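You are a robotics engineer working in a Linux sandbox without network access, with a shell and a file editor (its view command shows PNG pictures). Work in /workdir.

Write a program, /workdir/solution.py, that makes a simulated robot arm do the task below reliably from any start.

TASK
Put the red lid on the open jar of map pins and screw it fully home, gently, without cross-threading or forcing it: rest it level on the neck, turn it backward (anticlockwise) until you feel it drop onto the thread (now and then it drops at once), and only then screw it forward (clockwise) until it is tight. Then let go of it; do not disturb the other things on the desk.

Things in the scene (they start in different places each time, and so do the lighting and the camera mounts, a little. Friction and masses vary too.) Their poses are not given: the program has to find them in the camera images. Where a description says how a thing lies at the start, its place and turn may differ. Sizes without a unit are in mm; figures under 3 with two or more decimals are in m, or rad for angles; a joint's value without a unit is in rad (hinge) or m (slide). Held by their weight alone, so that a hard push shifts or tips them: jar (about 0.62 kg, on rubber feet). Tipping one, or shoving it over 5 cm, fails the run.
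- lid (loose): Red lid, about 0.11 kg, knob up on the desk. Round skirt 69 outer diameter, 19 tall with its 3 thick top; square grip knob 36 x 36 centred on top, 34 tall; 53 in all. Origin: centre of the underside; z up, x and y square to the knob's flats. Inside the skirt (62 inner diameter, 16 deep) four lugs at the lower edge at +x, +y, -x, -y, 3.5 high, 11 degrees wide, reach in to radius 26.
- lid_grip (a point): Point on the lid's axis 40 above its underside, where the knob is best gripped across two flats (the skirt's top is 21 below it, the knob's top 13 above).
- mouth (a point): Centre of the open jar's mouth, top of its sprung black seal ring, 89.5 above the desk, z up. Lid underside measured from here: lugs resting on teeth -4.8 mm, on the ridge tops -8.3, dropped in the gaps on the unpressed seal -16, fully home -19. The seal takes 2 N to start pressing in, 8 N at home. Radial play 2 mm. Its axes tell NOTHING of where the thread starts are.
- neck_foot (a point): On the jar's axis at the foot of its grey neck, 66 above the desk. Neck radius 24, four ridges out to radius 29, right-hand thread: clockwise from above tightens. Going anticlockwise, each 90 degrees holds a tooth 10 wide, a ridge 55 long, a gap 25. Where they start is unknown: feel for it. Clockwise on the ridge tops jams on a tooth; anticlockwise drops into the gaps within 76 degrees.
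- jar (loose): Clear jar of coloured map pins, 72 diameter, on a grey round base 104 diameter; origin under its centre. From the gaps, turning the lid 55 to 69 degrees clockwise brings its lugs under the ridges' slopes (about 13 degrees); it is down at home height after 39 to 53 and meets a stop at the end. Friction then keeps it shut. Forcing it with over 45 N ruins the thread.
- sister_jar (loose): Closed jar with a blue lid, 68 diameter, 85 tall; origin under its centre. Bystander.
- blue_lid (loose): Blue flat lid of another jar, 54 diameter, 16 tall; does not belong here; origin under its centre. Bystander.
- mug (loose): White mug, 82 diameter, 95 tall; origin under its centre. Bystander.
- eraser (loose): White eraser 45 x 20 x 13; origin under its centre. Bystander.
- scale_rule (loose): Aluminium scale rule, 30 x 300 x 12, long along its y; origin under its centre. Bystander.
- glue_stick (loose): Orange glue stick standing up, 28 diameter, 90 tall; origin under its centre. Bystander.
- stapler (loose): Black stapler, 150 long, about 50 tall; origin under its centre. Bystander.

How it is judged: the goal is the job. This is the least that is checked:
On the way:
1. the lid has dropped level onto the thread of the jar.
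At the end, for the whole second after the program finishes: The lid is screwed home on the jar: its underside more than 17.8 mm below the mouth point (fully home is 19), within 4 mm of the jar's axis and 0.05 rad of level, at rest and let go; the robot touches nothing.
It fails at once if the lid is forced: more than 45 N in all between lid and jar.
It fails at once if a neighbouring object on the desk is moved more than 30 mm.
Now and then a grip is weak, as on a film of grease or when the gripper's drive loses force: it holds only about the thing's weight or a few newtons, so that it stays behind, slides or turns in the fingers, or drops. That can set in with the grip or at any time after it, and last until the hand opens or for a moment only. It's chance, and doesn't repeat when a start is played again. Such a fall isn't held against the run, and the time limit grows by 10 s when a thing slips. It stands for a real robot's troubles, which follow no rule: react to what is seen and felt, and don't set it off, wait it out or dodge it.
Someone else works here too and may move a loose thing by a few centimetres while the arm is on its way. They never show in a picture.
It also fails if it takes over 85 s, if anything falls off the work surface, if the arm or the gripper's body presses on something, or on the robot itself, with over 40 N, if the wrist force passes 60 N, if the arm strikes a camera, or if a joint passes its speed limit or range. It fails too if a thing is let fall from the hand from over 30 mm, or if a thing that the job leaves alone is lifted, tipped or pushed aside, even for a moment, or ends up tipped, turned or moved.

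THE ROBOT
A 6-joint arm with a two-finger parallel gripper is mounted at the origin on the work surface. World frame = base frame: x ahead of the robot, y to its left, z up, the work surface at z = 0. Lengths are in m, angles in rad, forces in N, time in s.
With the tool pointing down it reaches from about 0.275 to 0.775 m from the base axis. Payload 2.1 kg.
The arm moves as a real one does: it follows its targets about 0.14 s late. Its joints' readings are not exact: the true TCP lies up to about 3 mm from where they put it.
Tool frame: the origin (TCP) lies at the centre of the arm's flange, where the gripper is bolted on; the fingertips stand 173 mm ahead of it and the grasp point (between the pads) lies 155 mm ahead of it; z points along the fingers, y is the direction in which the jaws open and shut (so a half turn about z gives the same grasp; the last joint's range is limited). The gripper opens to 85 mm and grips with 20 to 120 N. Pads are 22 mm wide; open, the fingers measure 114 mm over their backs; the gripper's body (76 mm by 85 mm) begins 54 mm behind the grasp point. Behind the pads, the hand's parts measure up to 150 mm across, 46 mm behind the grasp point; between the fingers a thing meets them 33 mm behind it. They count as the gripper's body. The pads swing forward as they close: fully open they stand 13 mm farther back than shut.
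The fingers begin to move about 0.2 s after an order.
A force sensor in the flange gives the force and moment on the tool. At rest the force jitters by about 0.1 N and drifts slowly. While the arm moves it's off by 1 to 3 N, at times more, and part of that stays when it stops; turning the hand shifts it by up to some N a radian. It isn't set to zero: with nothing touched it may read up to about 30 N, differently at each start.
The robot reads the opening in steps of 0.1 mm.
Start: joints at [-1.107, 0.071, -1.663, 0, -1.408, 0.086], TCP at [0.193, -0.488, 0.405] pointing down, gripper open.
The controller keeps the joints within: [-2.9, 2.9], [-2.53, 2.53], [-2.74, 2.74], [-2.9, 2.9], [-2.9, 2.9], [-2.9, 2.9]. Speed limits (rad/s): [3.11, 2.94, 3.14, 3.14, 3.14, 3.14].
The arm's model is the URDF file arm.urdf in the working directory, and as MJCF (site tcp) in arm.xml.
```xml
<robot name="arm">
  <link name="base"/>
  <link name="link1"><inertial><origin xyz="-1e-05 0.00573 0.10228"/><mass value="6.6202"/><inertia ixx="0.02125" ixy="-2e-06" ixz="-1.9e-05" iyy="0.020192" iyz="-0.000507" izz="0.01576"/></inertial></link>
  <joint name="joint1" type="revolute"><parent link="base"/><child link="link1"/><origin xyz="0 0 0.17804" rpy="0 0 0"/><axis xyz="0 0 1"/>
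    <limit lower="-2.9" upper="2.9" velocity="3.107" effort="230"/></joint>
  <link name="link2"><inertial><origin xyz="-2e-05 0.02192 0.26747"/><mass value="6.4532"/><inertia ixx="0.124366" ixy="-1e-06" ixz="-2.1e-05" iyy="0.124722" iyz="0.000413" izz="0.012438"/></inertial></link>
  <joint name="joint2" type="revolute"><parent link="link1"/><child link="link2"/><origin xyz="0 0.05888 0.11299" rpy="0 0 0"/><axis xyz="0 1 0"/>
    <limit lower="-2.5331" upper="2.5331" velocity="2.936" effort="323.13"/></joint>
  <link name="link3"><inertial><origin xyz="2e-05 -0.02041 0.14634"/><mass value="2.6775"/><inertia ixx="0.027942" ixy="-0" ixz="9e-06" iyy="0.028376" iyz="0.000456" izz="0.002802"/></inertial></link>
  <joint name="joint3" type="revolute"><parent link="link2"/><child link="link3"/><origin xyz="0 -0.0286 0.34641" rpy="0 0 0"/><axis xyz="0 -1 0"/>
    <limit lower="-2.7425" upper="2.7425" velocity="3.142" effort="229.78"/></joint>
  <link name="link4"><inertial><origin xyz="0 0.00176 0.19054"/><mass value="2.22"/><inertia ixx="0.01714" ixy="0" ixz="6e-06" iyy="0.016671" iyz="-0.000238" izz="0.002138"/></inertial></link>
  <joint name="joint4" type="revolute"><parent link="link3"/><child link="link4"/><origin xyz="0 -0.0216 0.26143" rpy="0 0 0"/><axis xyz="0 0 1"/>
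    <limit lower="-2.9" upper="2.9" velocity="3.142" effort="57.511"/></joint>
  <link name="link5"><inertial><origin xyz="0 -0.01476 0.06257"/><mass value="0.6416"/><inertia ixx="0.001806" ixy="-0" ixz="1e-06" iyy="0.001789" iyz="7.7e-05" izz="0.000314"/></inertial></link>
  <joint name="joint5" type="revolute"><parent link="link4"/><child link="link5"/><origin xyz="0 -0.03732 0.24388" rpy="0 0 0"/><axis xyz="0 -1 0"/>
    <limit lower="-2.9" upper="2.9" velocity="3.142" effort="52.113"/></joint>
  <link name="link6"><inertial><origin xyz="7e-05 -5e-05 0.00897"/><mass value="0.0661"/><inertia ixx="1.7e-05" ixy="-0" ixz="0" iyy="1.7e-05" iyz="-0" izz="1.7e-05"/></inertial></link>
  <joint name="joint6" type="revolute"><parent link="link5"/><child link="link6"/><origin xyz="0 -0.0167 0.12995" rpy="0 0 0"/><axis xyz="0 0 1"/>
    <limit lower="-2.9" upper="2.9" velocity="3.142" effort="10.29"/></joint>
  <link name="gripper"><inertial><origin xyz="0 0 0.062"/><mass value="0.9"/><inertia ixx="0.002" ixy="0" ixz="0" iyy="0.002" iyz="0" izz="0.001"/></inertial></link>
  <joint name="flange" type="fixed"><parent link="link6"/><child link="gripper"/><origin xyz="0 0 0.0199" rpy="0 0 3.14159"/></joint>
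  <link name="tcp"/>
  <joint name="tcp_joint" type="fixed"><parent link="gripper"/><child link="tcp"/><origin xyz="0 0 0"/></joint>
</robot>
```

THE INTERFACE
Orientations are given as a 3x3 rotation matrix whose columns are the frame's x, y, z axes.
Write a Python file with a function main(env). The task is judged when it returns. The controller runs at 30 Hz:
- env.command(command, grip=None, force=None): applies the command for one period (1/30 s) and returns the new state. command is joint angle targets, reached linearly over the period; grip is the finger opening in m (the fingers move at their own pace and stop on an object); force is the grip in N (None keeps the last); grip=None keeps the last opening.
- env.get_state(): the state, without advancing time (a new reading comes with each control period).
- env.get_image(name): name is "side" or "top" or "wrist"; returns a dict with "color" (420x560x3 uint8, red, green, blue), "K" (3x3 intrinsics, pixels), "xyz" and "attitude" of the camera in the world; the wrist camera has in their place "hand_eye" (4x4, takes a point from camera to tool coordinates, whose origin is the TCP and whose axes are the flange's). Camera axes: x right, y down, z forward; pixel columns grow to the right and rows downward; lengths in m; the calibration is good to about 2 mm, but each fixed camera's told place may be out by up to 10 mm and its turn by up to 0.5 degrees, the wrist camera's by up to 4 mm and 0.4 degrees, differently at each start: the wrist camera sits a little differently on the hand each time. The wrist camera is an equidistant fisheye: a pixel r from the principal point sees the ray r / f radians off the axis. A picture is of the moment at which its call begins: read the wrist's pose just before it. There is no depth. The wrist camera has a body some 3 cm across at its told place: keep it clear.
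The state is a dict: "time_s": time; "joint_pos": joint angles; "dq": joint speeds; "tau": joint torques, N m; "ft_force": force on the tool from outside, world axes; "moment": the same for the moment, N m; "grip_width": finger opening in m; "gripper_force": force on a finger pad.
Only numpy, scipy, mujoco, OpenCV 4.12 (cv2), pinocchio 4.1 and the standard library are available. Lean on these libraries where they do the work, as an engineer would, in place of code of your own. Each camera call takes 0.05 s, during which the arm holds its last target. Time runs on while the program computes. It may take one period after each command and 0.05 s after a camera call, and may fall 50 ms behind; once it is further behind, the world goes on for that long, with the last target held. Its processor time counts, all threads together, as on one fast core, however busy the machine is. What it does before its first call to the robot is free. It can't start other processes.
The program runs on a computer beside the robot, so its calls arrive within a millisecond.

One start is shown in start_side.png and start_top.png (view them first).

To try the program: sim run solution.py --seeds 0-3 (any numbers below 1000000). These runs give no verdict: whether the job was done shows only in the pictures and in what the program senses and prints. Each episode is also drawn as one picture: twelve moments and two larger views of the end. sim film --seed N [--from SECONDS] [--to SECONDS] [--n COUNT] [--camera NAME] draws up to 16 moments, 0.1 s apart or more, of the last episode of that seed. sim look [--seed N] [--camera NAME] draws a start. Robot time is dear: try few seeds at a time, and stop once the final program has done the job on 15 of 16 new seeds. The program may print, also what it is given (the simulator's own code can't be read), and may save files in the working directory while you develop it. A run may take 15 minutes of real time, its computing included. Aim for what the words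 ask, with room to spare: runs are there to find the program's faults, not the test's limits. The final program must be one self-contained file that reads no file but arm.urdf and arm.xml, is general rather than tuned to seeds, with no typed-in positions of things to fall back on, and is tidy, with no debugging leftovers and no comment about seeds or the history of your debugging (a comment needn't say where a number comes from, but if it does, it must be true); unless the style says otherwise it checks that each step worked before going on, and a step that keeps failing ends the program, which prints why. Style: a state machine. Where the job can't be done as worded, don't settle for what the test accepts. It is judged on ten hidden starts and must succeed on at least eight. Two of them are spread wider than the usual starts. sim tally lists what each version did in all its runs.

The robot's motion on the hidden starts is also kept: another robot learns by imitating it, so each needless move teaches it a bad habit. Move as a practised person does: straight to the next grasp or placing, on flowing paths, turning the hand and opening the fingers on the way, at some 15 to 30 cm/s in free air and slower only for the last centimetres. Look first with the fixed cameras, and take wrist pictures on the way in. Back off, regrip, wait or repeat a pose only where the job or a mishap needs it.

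View /workdir/start_side.png

View /workdir/start_top.png

```bash
cd /workdir; ls -la; cat arm.xml; sim --help; sim run --help; sim look --help; sim film --help; nproc
```

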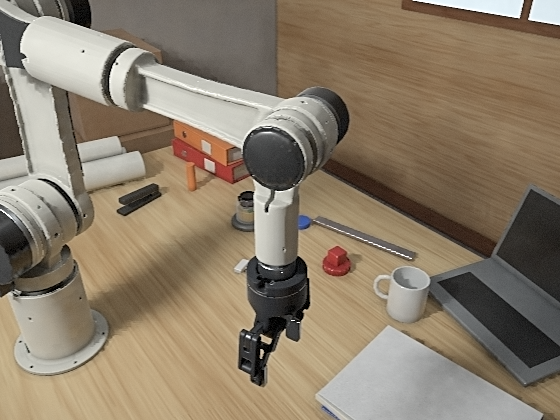

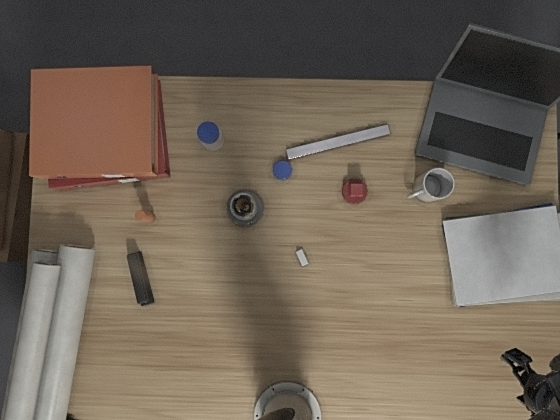

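```text
total 688
drwxr-xr-x  3 agent agent   4096 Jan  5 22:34 .
drwxr-xr-x 23 root  root    4096 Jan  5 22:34 ..
-rw-r--r--  1 agent agent   3033 Jan  1  1970 arm.urdf
-rw-r--r--  1 agent agent   2069 Jan  1  1970 arm.xml
drwxr-xr-x  2 agent agent   4096 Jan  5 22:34 pics
-rw-r--r--  1 agent agent 359009 Jan  1  1970 start_side.png
-rw-r--r--  1 agent agent 323525 Jan  1  1970 start_top.png
<mujoco model="arm">
  <compiler angle="radian" eulerseq="XYZ"/>
  <worldbody>
    <body name="link1" pos="0 0 0.17804" euler="0 0 0">
      <joint name="joint1" axis="0 0 1" range="-2.9 2.9" armature="7.16"/>
      <inertial pos="-1e-05 0.00573 0.10228" mass="6.6202" fullinertia="0.02125 0.020192 0.01576 -2e-06 -1.9e-05 -0.000507"/>
      <body name="link2" pos="0 0.05888 0.11299" euler="0 0 0">
        <joint name="joint2" axis="0 1 0" range="-2.5331 2.5331" armature="12"/>
        <inertial pos="-2e-05 0.02192 0.26747" mass="6.4532" fullinertia="0.124366 0.124722 0.012438 -1e-06 -2.1e-05 0.000413"/>
        <body name="link3" pos="0 -0.0286 0.34641" euler="0 0 0">
          <joint name="joint3" axis="0 -1 0" range="-2.7425 2.7425" armature="4.16"/>
          <inertial pos="2e-05 -0.02041 0.14634" mass="2.6775" fullinertia="0.027942 0.028376 0.002802 -0 9e-06 0.000456"/>
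          <body name="link4" pos="0 -0.0216 0.26143" euler="0 0 0">
            <joint name="joint4" axis="0 0 1" range="-2.9 2.9" armature="0.275"/>
            <inertial pos="0 0.00176 0.19054" mass="2.22" fullinertia="0.01714 0.016671 0.002138 0 6e-06 -0.000238"/>
            <body name="link5" pos="0 -0.03732 0.24388" euler="0 0 0">
              <joint name="joint5" axis="0 -1 0" range="-2.9 2.9" armature="0.25"/>
              <inertial pos="0 -0.01476 0.06257" mass="0.6416" fullinertia="0.001806 0.001789 0.000314 -0 1e-06 7.7e-05"/>
              <body name="link6" pos="0 -0.0167 0.12995" euler="0 0 0">
                <joint name="joint6" axis="0 0 1" range="-2.9 2.9" armature="0.0277"/>
                <inertial pos="7e-05 -5e-05 0.00897" mass="0.0661" fullinertia="1.7e-05 1.7e-05 1.7e-05 -0 0 -0"/>
                <body name="gripper" pos="0 0 0.0199" euler="0 0 3.14159">
                  <inertial pos="0 0 0.062" mass="0.9" diaginertia="0.002 0.002 0.001"/>
                  <site name="tcp" pos="0 0 0"/>
                </body>
              </body>
            </body>
          </body>
        </body>
      </body>
    </body>
  </worldbody>
</mujoco>usage: sim [-h] {run,look,film,tally} ...

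positional arguments:
  {run,look,film,tally}

options:
  -h, --help            show this help message and exit
usage: sim run [-h] [--seeds SEEDS] [--film] program

positional arguments:
  program

options:
  -h, --help     show this help message and exit
  --seeds SEEDS
  --film
usage: sim look [-h] [--seed SEED] [--camera CAMERA]

options:
  -h, --help       show this help message and exit
  --seed SEED
  --camera CAMERA
usage: sim film [-h] [--seed SEED] [--from START] [--to STOP] [--n N]
                [--camera CAMERA]

options:
  -h, --help       show this help message and exit
  --seed SEED
  --from START
  --to STOP
  --n N
  --camera CAMERA
4
```

```bash
cd /workdir; for s in 1 2 3 4 5 6; do sim look --seed $s --camera top; done; sim look --seed 1 --camera wrist; sim look --seed 1; ls pics; sim tally; which python python3; python3 -c "import cv2,mujoco,pinocchio,scipy;print(mujoco.__version__,scipy.__version__)"; python3 -c "import matplotlib"
```

```text
picture: /workdir/pics/look_1.png
picture: /workdir/pics/look_2.png
picture: /workdir/pics/look_3.png
picture: /workdir/pics/look_4.png
picture: /workdir/pics/look_5.png
picture: /workdir/pics/look_6.png
picture: /workdir/pics/look_7.png
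picture: /workdir/pics/look_8.png
look_1.png
look_2.png
look_3.png
look_4.png
look_5.png
look_6.png
look_7.png
look_8.png
no runs yet
/bin/python
/bin/python3
3.10.0 1.16.1
Traceback (most recent call last):
  File "<string>", line 1, in <module>
    import matplotlib
ModuleNotFoundError: No module named 'matplotlib'
```

```bash
cd /workdir; python3 -c "
import cv2,numpy as np
I=[cv2.imread(f'pics/look_{i}.png') for i in range(1,9)]
print([i.shape for i in I])
cv2.imwrite('/tmp/a.png',np.vstack([np.hstack(I[:3]),np.hstack(I[3:6])]))"
```

View /tmp/a.png

View /workdir/pics/look_7.png

View /workdir/pics/look_8.png

```text
[(420, 560, 3), (420, 560, 3), (420, 560, 3), (420, 560, 3), (420, 560, 3), (420, 560, 3), (420, 560, 3), (420, 560, 3)]
```

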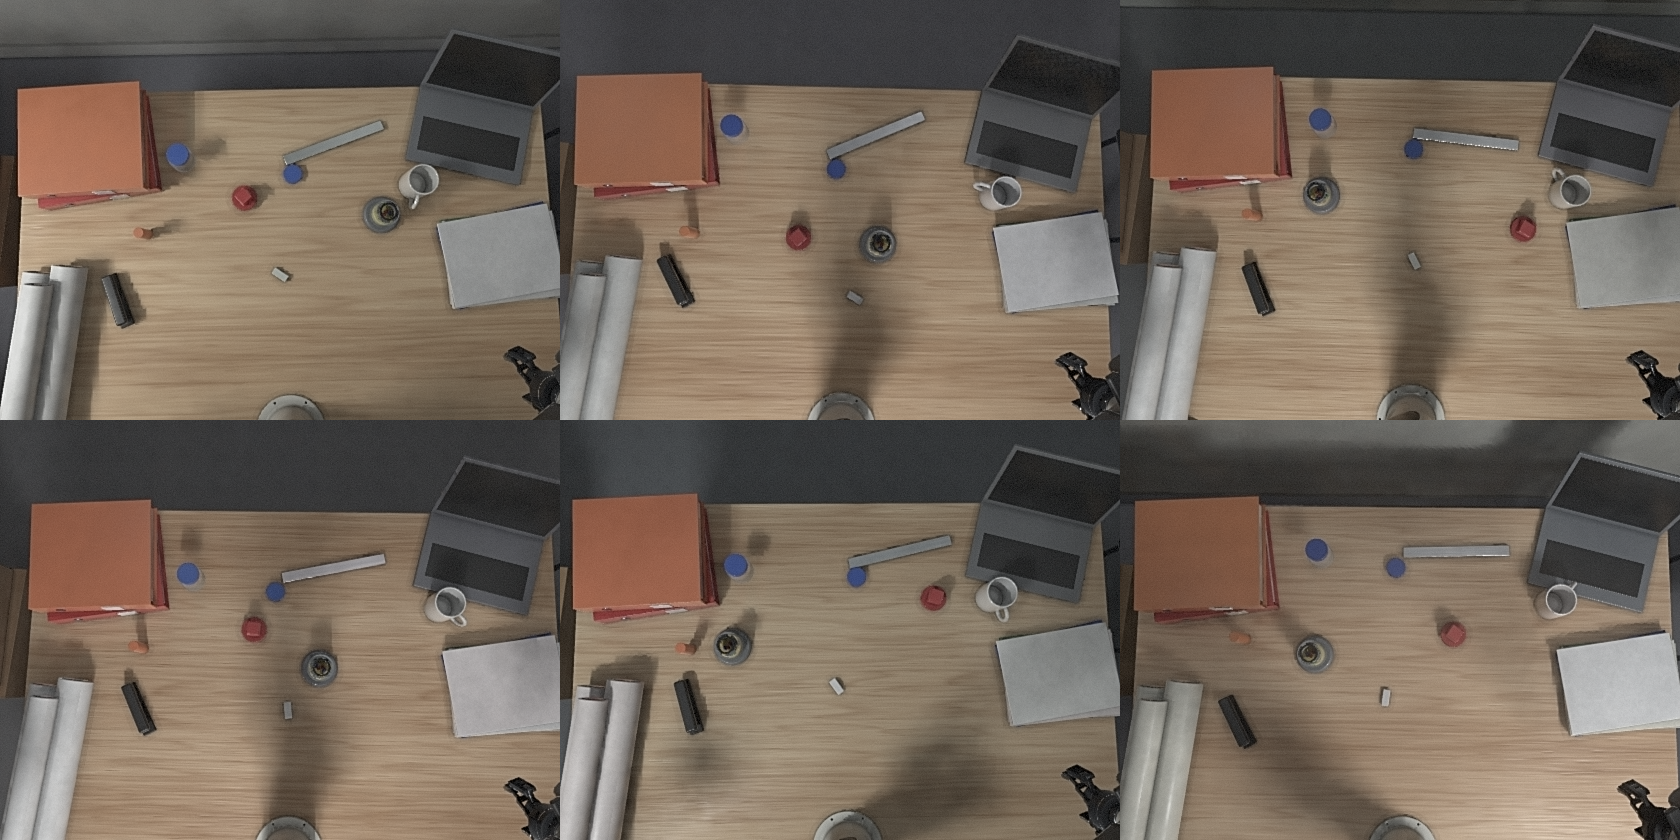

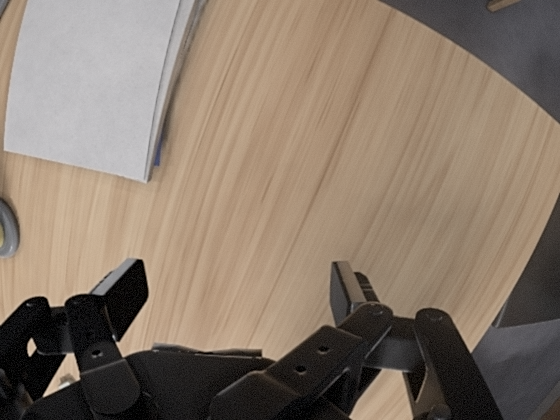

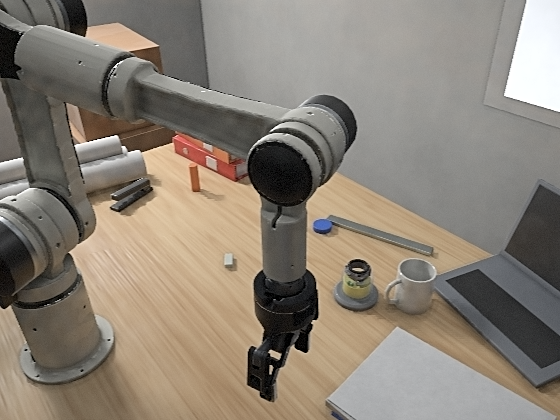

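```bash
cd /workdir; mkdir -p dev; cat > dev/p0.py <<'E'
import numpy as np, pickle, time
def main(env):
    np.set_printoptions(precision=4,suppress=True)
    s=env.get_state(); print(s)
    d={}
    for n in ('top','side','wrist'):
        im=env.get_image(n); d[n]=im
        print(n,{k:v for k,v in im.items() if k!='color'})
    pickle.dump(d,open(f'dev/start_{time.time_ns()}.pkl','wb'))
E
time sim run dev/p0.py --seeds 1-2; ls dev
```

```text
seed 1: ran (1.45 s)
  peaks (forces smoothed over 0.04 s; joint_speed as a share of its limit): {'wrist_N': 0.02, 'joint_speed': 0.0}
  printed:
    {'time_s': 0.0, 'joint_pos': array([-1.1075,  0.071 , -1.6637,  0.0001, -1.4077,  0.0865]), 'dq': array([-0.0008,  0.0008, -0.0029, -0.0003,  0.0038,  0.0024]), 'tau': array([  0.0179, -24.2021,  21.3959,  -0.8186,   0.0202,   0.0164]), 'ft_force': array([ 1.1871, -7.7873, -3.5039]), 'moment': array([0.0267, 0.0045, 0.0111]), 'gripper_force': 0.0, 'grip_width': 0.085436}
    top {'K': array([[440.5743,   0.    , 279.5346],
           [  0.    , 440.5743, 209.4085],
           [  0.    ,   0.    ,   1.    ]]), 'xyz': array([0.4502, 0.0273, 1.2353]), 'attitude': array([[-0.0199, -0.9938,  0.1097],
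           [-0.9998,  0.0204,  0.0034],
           [-0.0056, -0.1096, -0.994 ]])}
    side {'K': array([[497.2915,   0.    , 279.0174],
           [  0.    , 497.2915, 210.4966],
           [  0.    ,   0.    ,   1.    ]]), 'xyz': array([-0.0762, -0.8413,  0.7957]), 'attitude': array([[ 0.7844, -0.3582,  0.5064],
           [-0.6198, -0.422 ,  0.6616],
           [-0.0233, -0.8328, -0.553 ]])}
    wrist {'K': array([[325.1923,   0.    , 280.7393],
           [  0.    , 325.1923, 207.3509],
           [  0.    ,   0.    ,   1.    ]]), 'hand_eye': array([[-0.0004, -0.9637, -0.267 ,  0.0681],
           [ 1.    , -0.0003, -0.0004,  0.0184],
           [ 0.0003, -0.267 ,  0.9637,  0.032 ],
           [ 0.    ,  0.    ,  0.    ,  1.    ]])}
seed 2: ran (1.45 s)
  peaks (forces smoothed over 0.04 s; joint_speed as a share of its limit): {'wrist_N': 0.02, 'joint_speed': 0.0}
  printed:
    {'time_s': 0.0, 'joint_pos': array([-1.1075,  0.071 , -1.6637,  0.0001, -1.4077,  0.0865]), 'dq': array([-0.0013, -0.0014,  0.0023,  0.0011,  0.0021, -0.0031]), 'tau': array([  0.0142, -24.2176,  21.3865,  -0.8216,   0.0024,  -0.0126]), 'ft_force': array([ -0.3192,  -2.9231, -11.6706]), 'moment': array([ 0.0736, -0.1723,  0.0423]), 'gripper_force': 0.0, 'grip_width': 0.085436}
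    top {'K': array([[440.5743,   0.    , 279.5346],
           [  0.    , 440.5743, 209.4085],
           [  0.    ,   0.    ,   1.    ]]), 'xyz': array([0.4651, 0.0423, 1.245 ]), 'attitude': array([[ 0.0139, -0.9942,  0.1068],
           [-0.9996, -0.0165, -0.0236],
           [ 0.0252, -0.1065, -0.994 ]])}
    side {'K': array([[497.2915,   0.    , 279.0174],
           [  0.    , 497.2915, 210.4966],
           [  0.    ,   0.    ,   1.    ]]), 'xyz': array([-0.0788, -0.8349,  0.8181]), 'attitude': array([[ 0.7849, -0.3399,  0.5181],
           [-0.6195, -0.4451,  0.6466],
           [ 0.0108, -0.8285, -0.5599]])}
    wrist {'K': array([[325.1923,   0.    , 280.7393],
           [  0.    , 325.1923, 207.3509],
           [  0.    ,   0.    ,   1.    ]]), 'hand_eye': array([[-0.0004, -0.9637, -0.267 ,  0.0681],
           [ 1.    , -0.0003, -0.0004,  0.0184],
           [ 0.0003, -0.267 ,  0.9637,  0.032 ],
           [ 0.    ,  0.    ,  0.    ,  1.    ]])}
2 run
p0.py
start_1799188532929954739.pkl
start_1799188533207610702.pkl

real	0m3.448s
user	0m0.028s
sys	0m0.000s
```

```bash
cd /workdir; mkdir -p dev/tops; time (for s in $(seq 100 139); do f=$(sim look --seed $s --camera top | cut -d' ' -f2); mv $f dev/tops/$s.png; done); python3 -c "
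import cv2,numpy as np
I=[cv2.imread(f'dev/tops/{i}.png')[70:330,100:480] for i in range(100,120)]
cv2.imwrite('/tmp/a.png',np.vstack([np.hstack(I[k*5:k*5+5]) for k in range(4)]))"
```

View /tmp/a.png

```text

real	1m31.825s
user	0m1.414s
sys	0m0.394s
```

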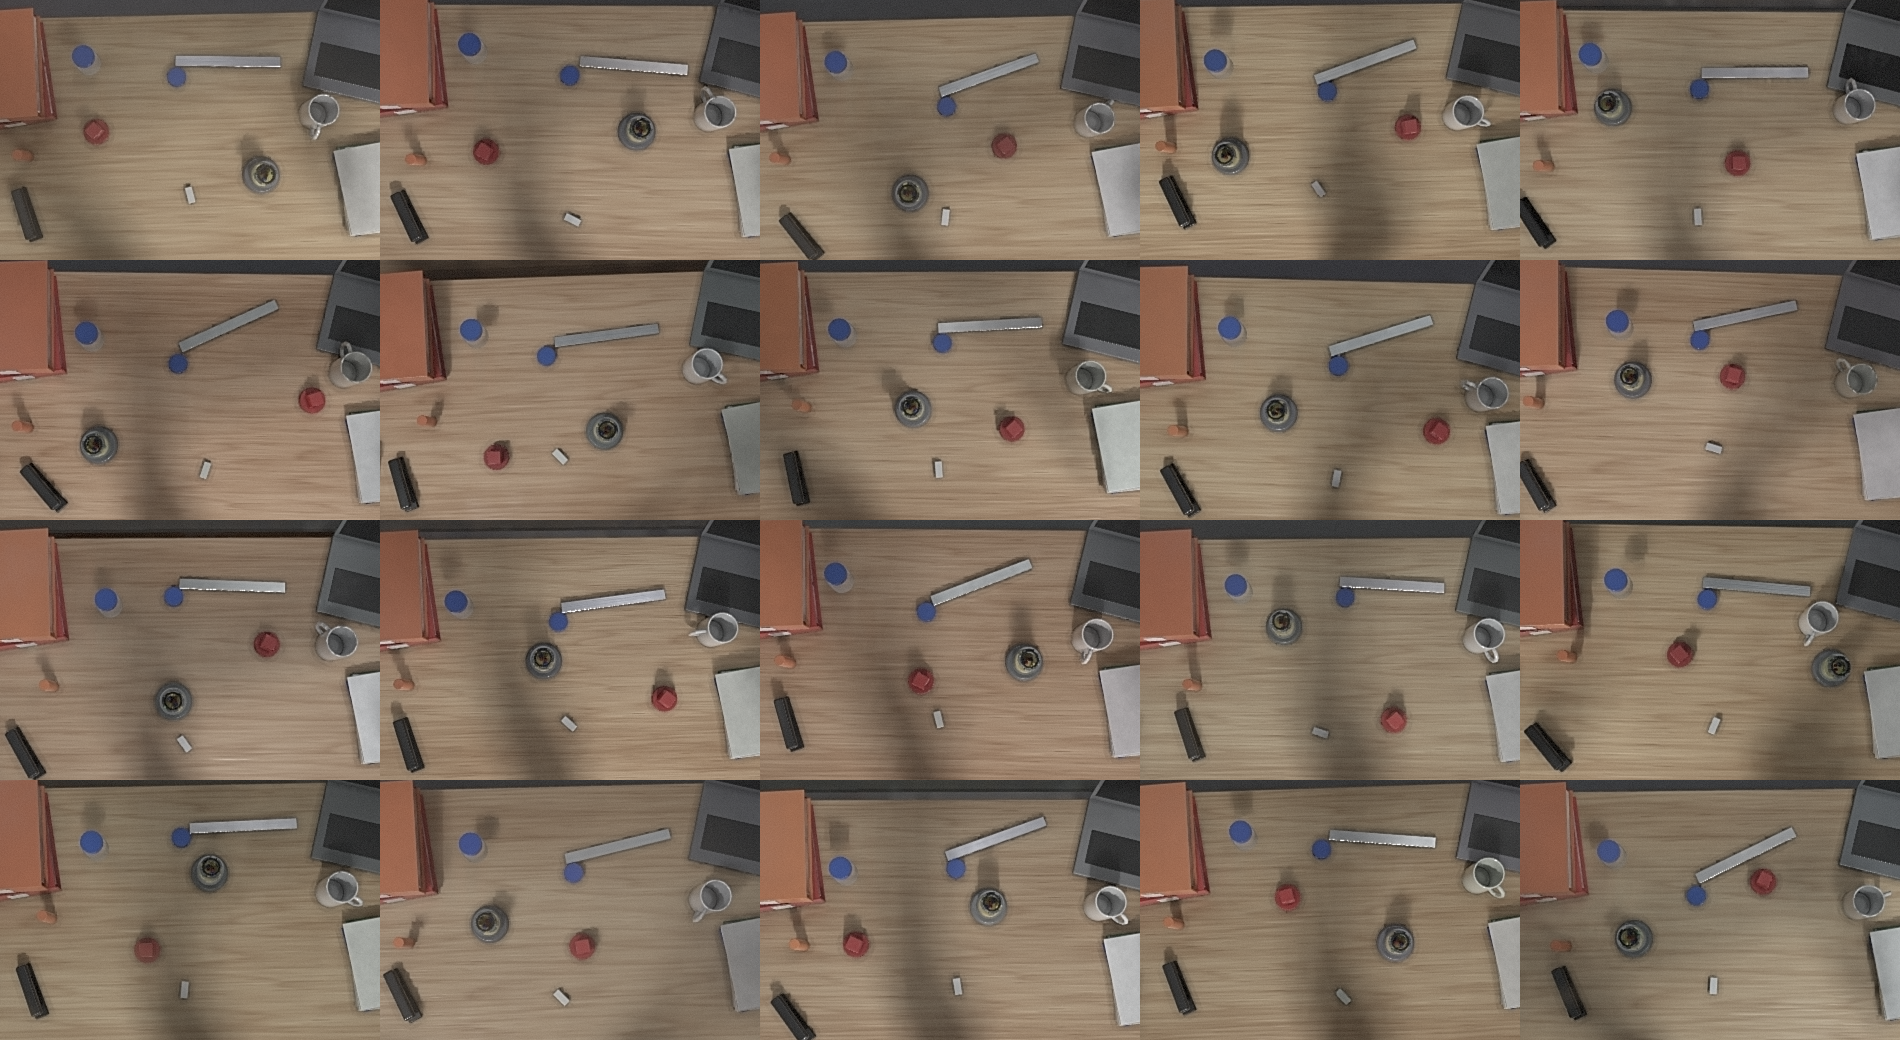

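```bash
cd /workdir; cat > dev/base.py <<'E'
import cv2, mujoco, numpy as np
from scipy.spatial.transform import Rotation
cv2.setNumThreads(1)
def down(yaw):
    c,s=np.cos(yaw),np.sin(yaw)
    return np.array([[c,s,0],[s,-c,0],[0,0,-1.]])
class Kin:
    def __init__(s):
        s.m=mujoco.MjModel.from_xml_path('arm.xml'); s.d=mujoco.MjData(s.m)
    def fk(s,q):
        s.d.qpos[:]=q; mujoco.mj_kinematics(s.m,s.d)
        return s.d.site_xpos[0].copy(), s.d.site_xmat[0].reshape(3,3).copy()
    def ik(s,p,R,q):
        q=q.copy(); J=np.zeros((6,6))
        for _ in range(20):
            p0,R0=s.fk(q); e=np.r_[p-p0,cv2.Rodrigues(R@R0.T)[0].ravel()]
            if np.abs(e).max()<2e-6: break
            mujoco.mj_comPos(s.m,s.d); mujoco.mj_jacSite(s.m,s.d,J[:3],J[3:],0)
            q+=np.clip(np.linalg.solve(J,e),-.3,.3)
        return q
class View:
    def __init__(s,color,K,p,R,fish):
        s.color,s.K,s.p,s.R,s.fish=color,K,p,R,fish
    def project(s,P):
        c=(P-s.p)@s.R
        if s.fish:
            r=np.maximum(np.hypot(c[...,0],c[...,1]),1e-9); k=np.arctan2(r,c[...,2])/r
        else: k=1/c[...,2]
        return c[...,:2]*k[...,None]*s.K[0,0]+s.K[:2,2]
    def plan(s,xs,ys,z):
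        P=np.stack(np.broadcast_arrays(xs[:,None],ys[None,:],z),-1)
        return cv2.remap(s.color,s.project(P).astype(np.float32),None,cv2.INTER_LINEAR)
def red_mask(c):
    r,g,b=cv2.split(c.astype(np.float32))
    return (r>1.7*g)&(r>35)&((g-b)<0.12*(r-g))
def ring_mean(img,r0,r1,cell):
    n=int(r1/cell)+1; a=np.arange(-n,n+1)*cell; r=np.hypot(a[:,None],a); k=((r>=r0)&(r<=r1)).astype(np.float32)
    return cv2.filter2D(img.astype(np.float32),-1,k/k.sum())
def survey(v):
    cell=.004; xs=np.arange(.15,.85,cell); ys=np.arange(-.6,.6,cell)
    im=cv2.GaussianBlur(v.plan(xs,ys,.02),(3,3),0).astype(np.float32)
    red=red_mask(im)
    sl=ring_mean(red,0,.032,cell)-2*ring_mean(red,.046,.06,cell)
    r,g,b=cv2.split(im); lum=im.mean(2)
    warm=(r-b)/(lum+10); wood=np.median(warm); wl=np.median(lum)
    grey=np.clip(1.5-1.5*np.abs(warm)/wood,0,1)
    dark=np.clip(1-lum/wl,0,1)
    sj=ring_mean(grey,.036,.05,cell)-ring_mean(grey,.056,.068,cell)+ring_mean(dark,0,.045,cell)-ring_mean(dark,.056,.068,cell)
    out=[]
    for s in (sl,sj):
        i,j=np.unravel_index(s.argmax(),s.shape); b=s[i,j]; s[max(i-15,0):i+15,max(j-15,0):j+15]=-9
        out.append((np.array([xs[i],ys[j]]),b,s.max()))
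    return out
E
cat > dev/t1.py <<'E'
import sys,glob,pickle,time; sys.path.insert(0,'dev')
from base import *
d=pickle.load(open(sorted(glob.glob('dev/start*.pkl'))[0],'rb'))['top']
for f in sorted(glob.glob('dev/tops/*.png'))+[f'pics/look_{i}.png' for i in range(1,7)]:
    t=time.time();o=survey(View(cv2.imread(f)[...,::-1].copy(),d['K'],d['xyz'],d['attitude'],False))
    print(f,*[f'{a.round(3)} {b:.2f} {c:.2f} |' for a,b,c in o],round(time.time()-t,3))
E
python3 dev/t1.py
```

```text
dev/tops/100.png [0.606 0.26 ] 0.51 0.05 | [ 0.482 -0.192] 1.01 0.51 | 0.034
dev/tops/101.png [0.554 0.236] 0.99 0.31 | [ 0.606 -0.18 ] 1.11 0.74 | 0.028
dev/tops/102.png [ 0.554 -0.144] 0.21 0.18 | [0.438 0.116] 1.04 0.64 | 0.027
dev/tops/103.png [ 0.614 -0.212] 0.94 0.26 | [0.546 0.28 ] 1.12 0.74 | 0.028
dev/tops/104.png [ 0.518 -0.072] 0.94 0.35 | [0.682 0.272] 1.08 0.84 | 0.028
dev/tops/105.png [ 0.574 -0.336] 0.98 0.41 | [0.466 0.256] 1.12 0.52 | 0.028
dev/tops/106.png [0.43  0.208] 0.84 0.23 | [ 0.494 -0.088] 1.13 0.59 | 0.028
dev/tops/107.png [ 0.498 -0.164] 0.90 0.16 | [0.562 0.108] 1.09 0.71 | 0.028
dev/tops/108.png [ 0.49  -0.288] 0.98 0.30 | [0.55  0.144] 1.10 0.64 | 0.027
dev/tops/109.png [ 0.65 -0.06] 0.96 0.38 | [0.646 0.216] 1.09 0.87 | 0.028
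dev/tops/110.png [ 0.622 -0.212] 0.97 0.36 | [0.47  0.052] 1.08 0.67 | 0.027
dev/tops/111.png [ 0.47  -0.252] 0.94 0.33 | [0.582 0.076] 1.10 1.00 | 0.028
dev/tops/112.png [0.526 0.084] 0.98 0.34 | [ 0.574 -0.2  ] 1.08 0.94 | 0.029
dev/tops/113.png [ 0.414 -0.168] 0.84 0.36 | [0.678 0.132] 1.00 0.52 | 0.028
dev/tops/114.png [0.602 0.088] 0.94 0.23 | [ 0.554 -0.332] 1.01 0.68 | 0.029
dev/tops/115.png [0.714 0.388] 0.38 0.09 | [ 0.714 -0.056] 0.95 0.63 | 0.029
dev/tops/116.png [ 0.506 -0.028] 0.82 0.16 | [0.578 0.228] 1.08 0.66 | 0.03
dev/tops/117.png [0.522 0.264] 0.96 0.32 | [ 0.618 -0.104] 1.03 0.56 | 0.03
dev/tops/118.png [0.65 0.12] 0.99 0.34 | [ 0.518 -0.176] 1.06 0.65 | 0.028
dev/tops/119.png [ 0.69  -0.148] 0.97 0.19 | [0.538 0.216] 1.12 0.81 | 0.027
dev/tops/120.png [ 0.522 -0.08 ] 0.93 0.34 | [0.49 0.24] 1.19 1.01 | 0.03
dev/tops/121.png [0.474 0.268] 0.70 0.18 | [ 0.39  -0.212] 1.06 0.53 | 0.031
dev/tops/122.png [0.718 0.368] 0.29 0.25 | [0.558 0.112] 1.00 0.56 | 0.029
dev/tops/123.png [ 0.542 -0.152] 0.97 0.38 | [0.418 0.172] 1.15 0.84 | 0.029
dev/tops/124.png [0.698 0.116] 0.95 0.25 | [ 0.626 -0.148] 1.05 0.60 | 0.028
dev/tops/125.png [0.566 0.14 ] 0.65 0.17 | [ 0.67  -0.108] 0.95 0.70 | 0.029
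dev/tops/126.png [ 0.65  -0.292] 0.95 0.23 | [0.514 0.164] 1.01 0.51 | 0.029
dev/tops/127.png [0.45  0.216] 0.84 0.18 | [ 0.478 -0.096] 1.11 0.70 | 0.028
dev/tops/128.png [ 0.574 -0.228] 0.95 0.37 | [0.662 0.252] 1.05 0.64 | 0.028
dev/tops/129.png [0.506 0.052] 0.94 0.26 | [ 0.53  -0.212] 1.11 0.64 | 0.028
dev/tops/130.png [0.418 0.176] 0.93 0.39 | [ 0.478 -0.044] 1.06 0.67 | 0.028
dev/tops/131.png [ 0.646 -0.192] 0.97 0.30 | [0.498 0.288] 1.12 0.64 | 0.028
dev/tops/132.png [0.57 0.18] 0.96 0.38 | [ 0.538 -0.16 ] 1.09 0.53 | 0.029
dev/tops/133.png [ 0.654 -0.164] 0.74 0.18 | [0.546 0.248] 1.00 0.81 | 0.028
dev/tops/134.png [ 0.486 -0.024] 0.90 0.37 | [0.578 0.06 ] 1.09 1.00 | 0.027
dev/tops/135.png [0.494 0.276] 0.90 0.24 | [ 0.482 -0.168] 1.10 0.83 | 0.027
dev/tops/136.png [ 0.498 -0.216] 0.96 0.35 | [0.506 0.028] 1.02 0.73 | 0.028
dev/tops/137.png [ 0.43  -0.292] 0.88 0.28 | [0.438 0.076] 1.14 0.58 | 0.028
dev/tops/138.png [ 0.522 -0.22 ] 0.58 0.15 | [0.482 0.228] 0.97 0.50 | 0.028
dev/tops/139.png [ 0.474 -0.084] 0.89 0.25 | [0.578 0.148] 0.99 0.68 | 0.028
pics/look_1.png [0.618 0.128] 0.91 0.28 | [ 0.566 -0.248] 1.10 0.85 | 0.027
pics/look_2.png [0.51  0.148] 0.94 0.34 | [ 0.486 -0.072] 1.09 0.84 | 0.028
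pics/look_3.png [ 0.522 -0.308] 0.93 0.36 | [0.63  0.248] 1.12 0.65 | 0.028
pics/look_4.png [0.586 0.104] 0.96 0.40 | [ 0.474 -0.076] 1.05 0.53 | 0.029
pics/look_5.png [ 0.67  -0.232] 0.96 0.27 | [0.546 0.328] 1.14 0.85 | 0.029
pics/look_6.png [ 0.558 -0.12 ] 0.31 0.16 | [0.522 0.268] 1.06 0.49 | 0.028
```

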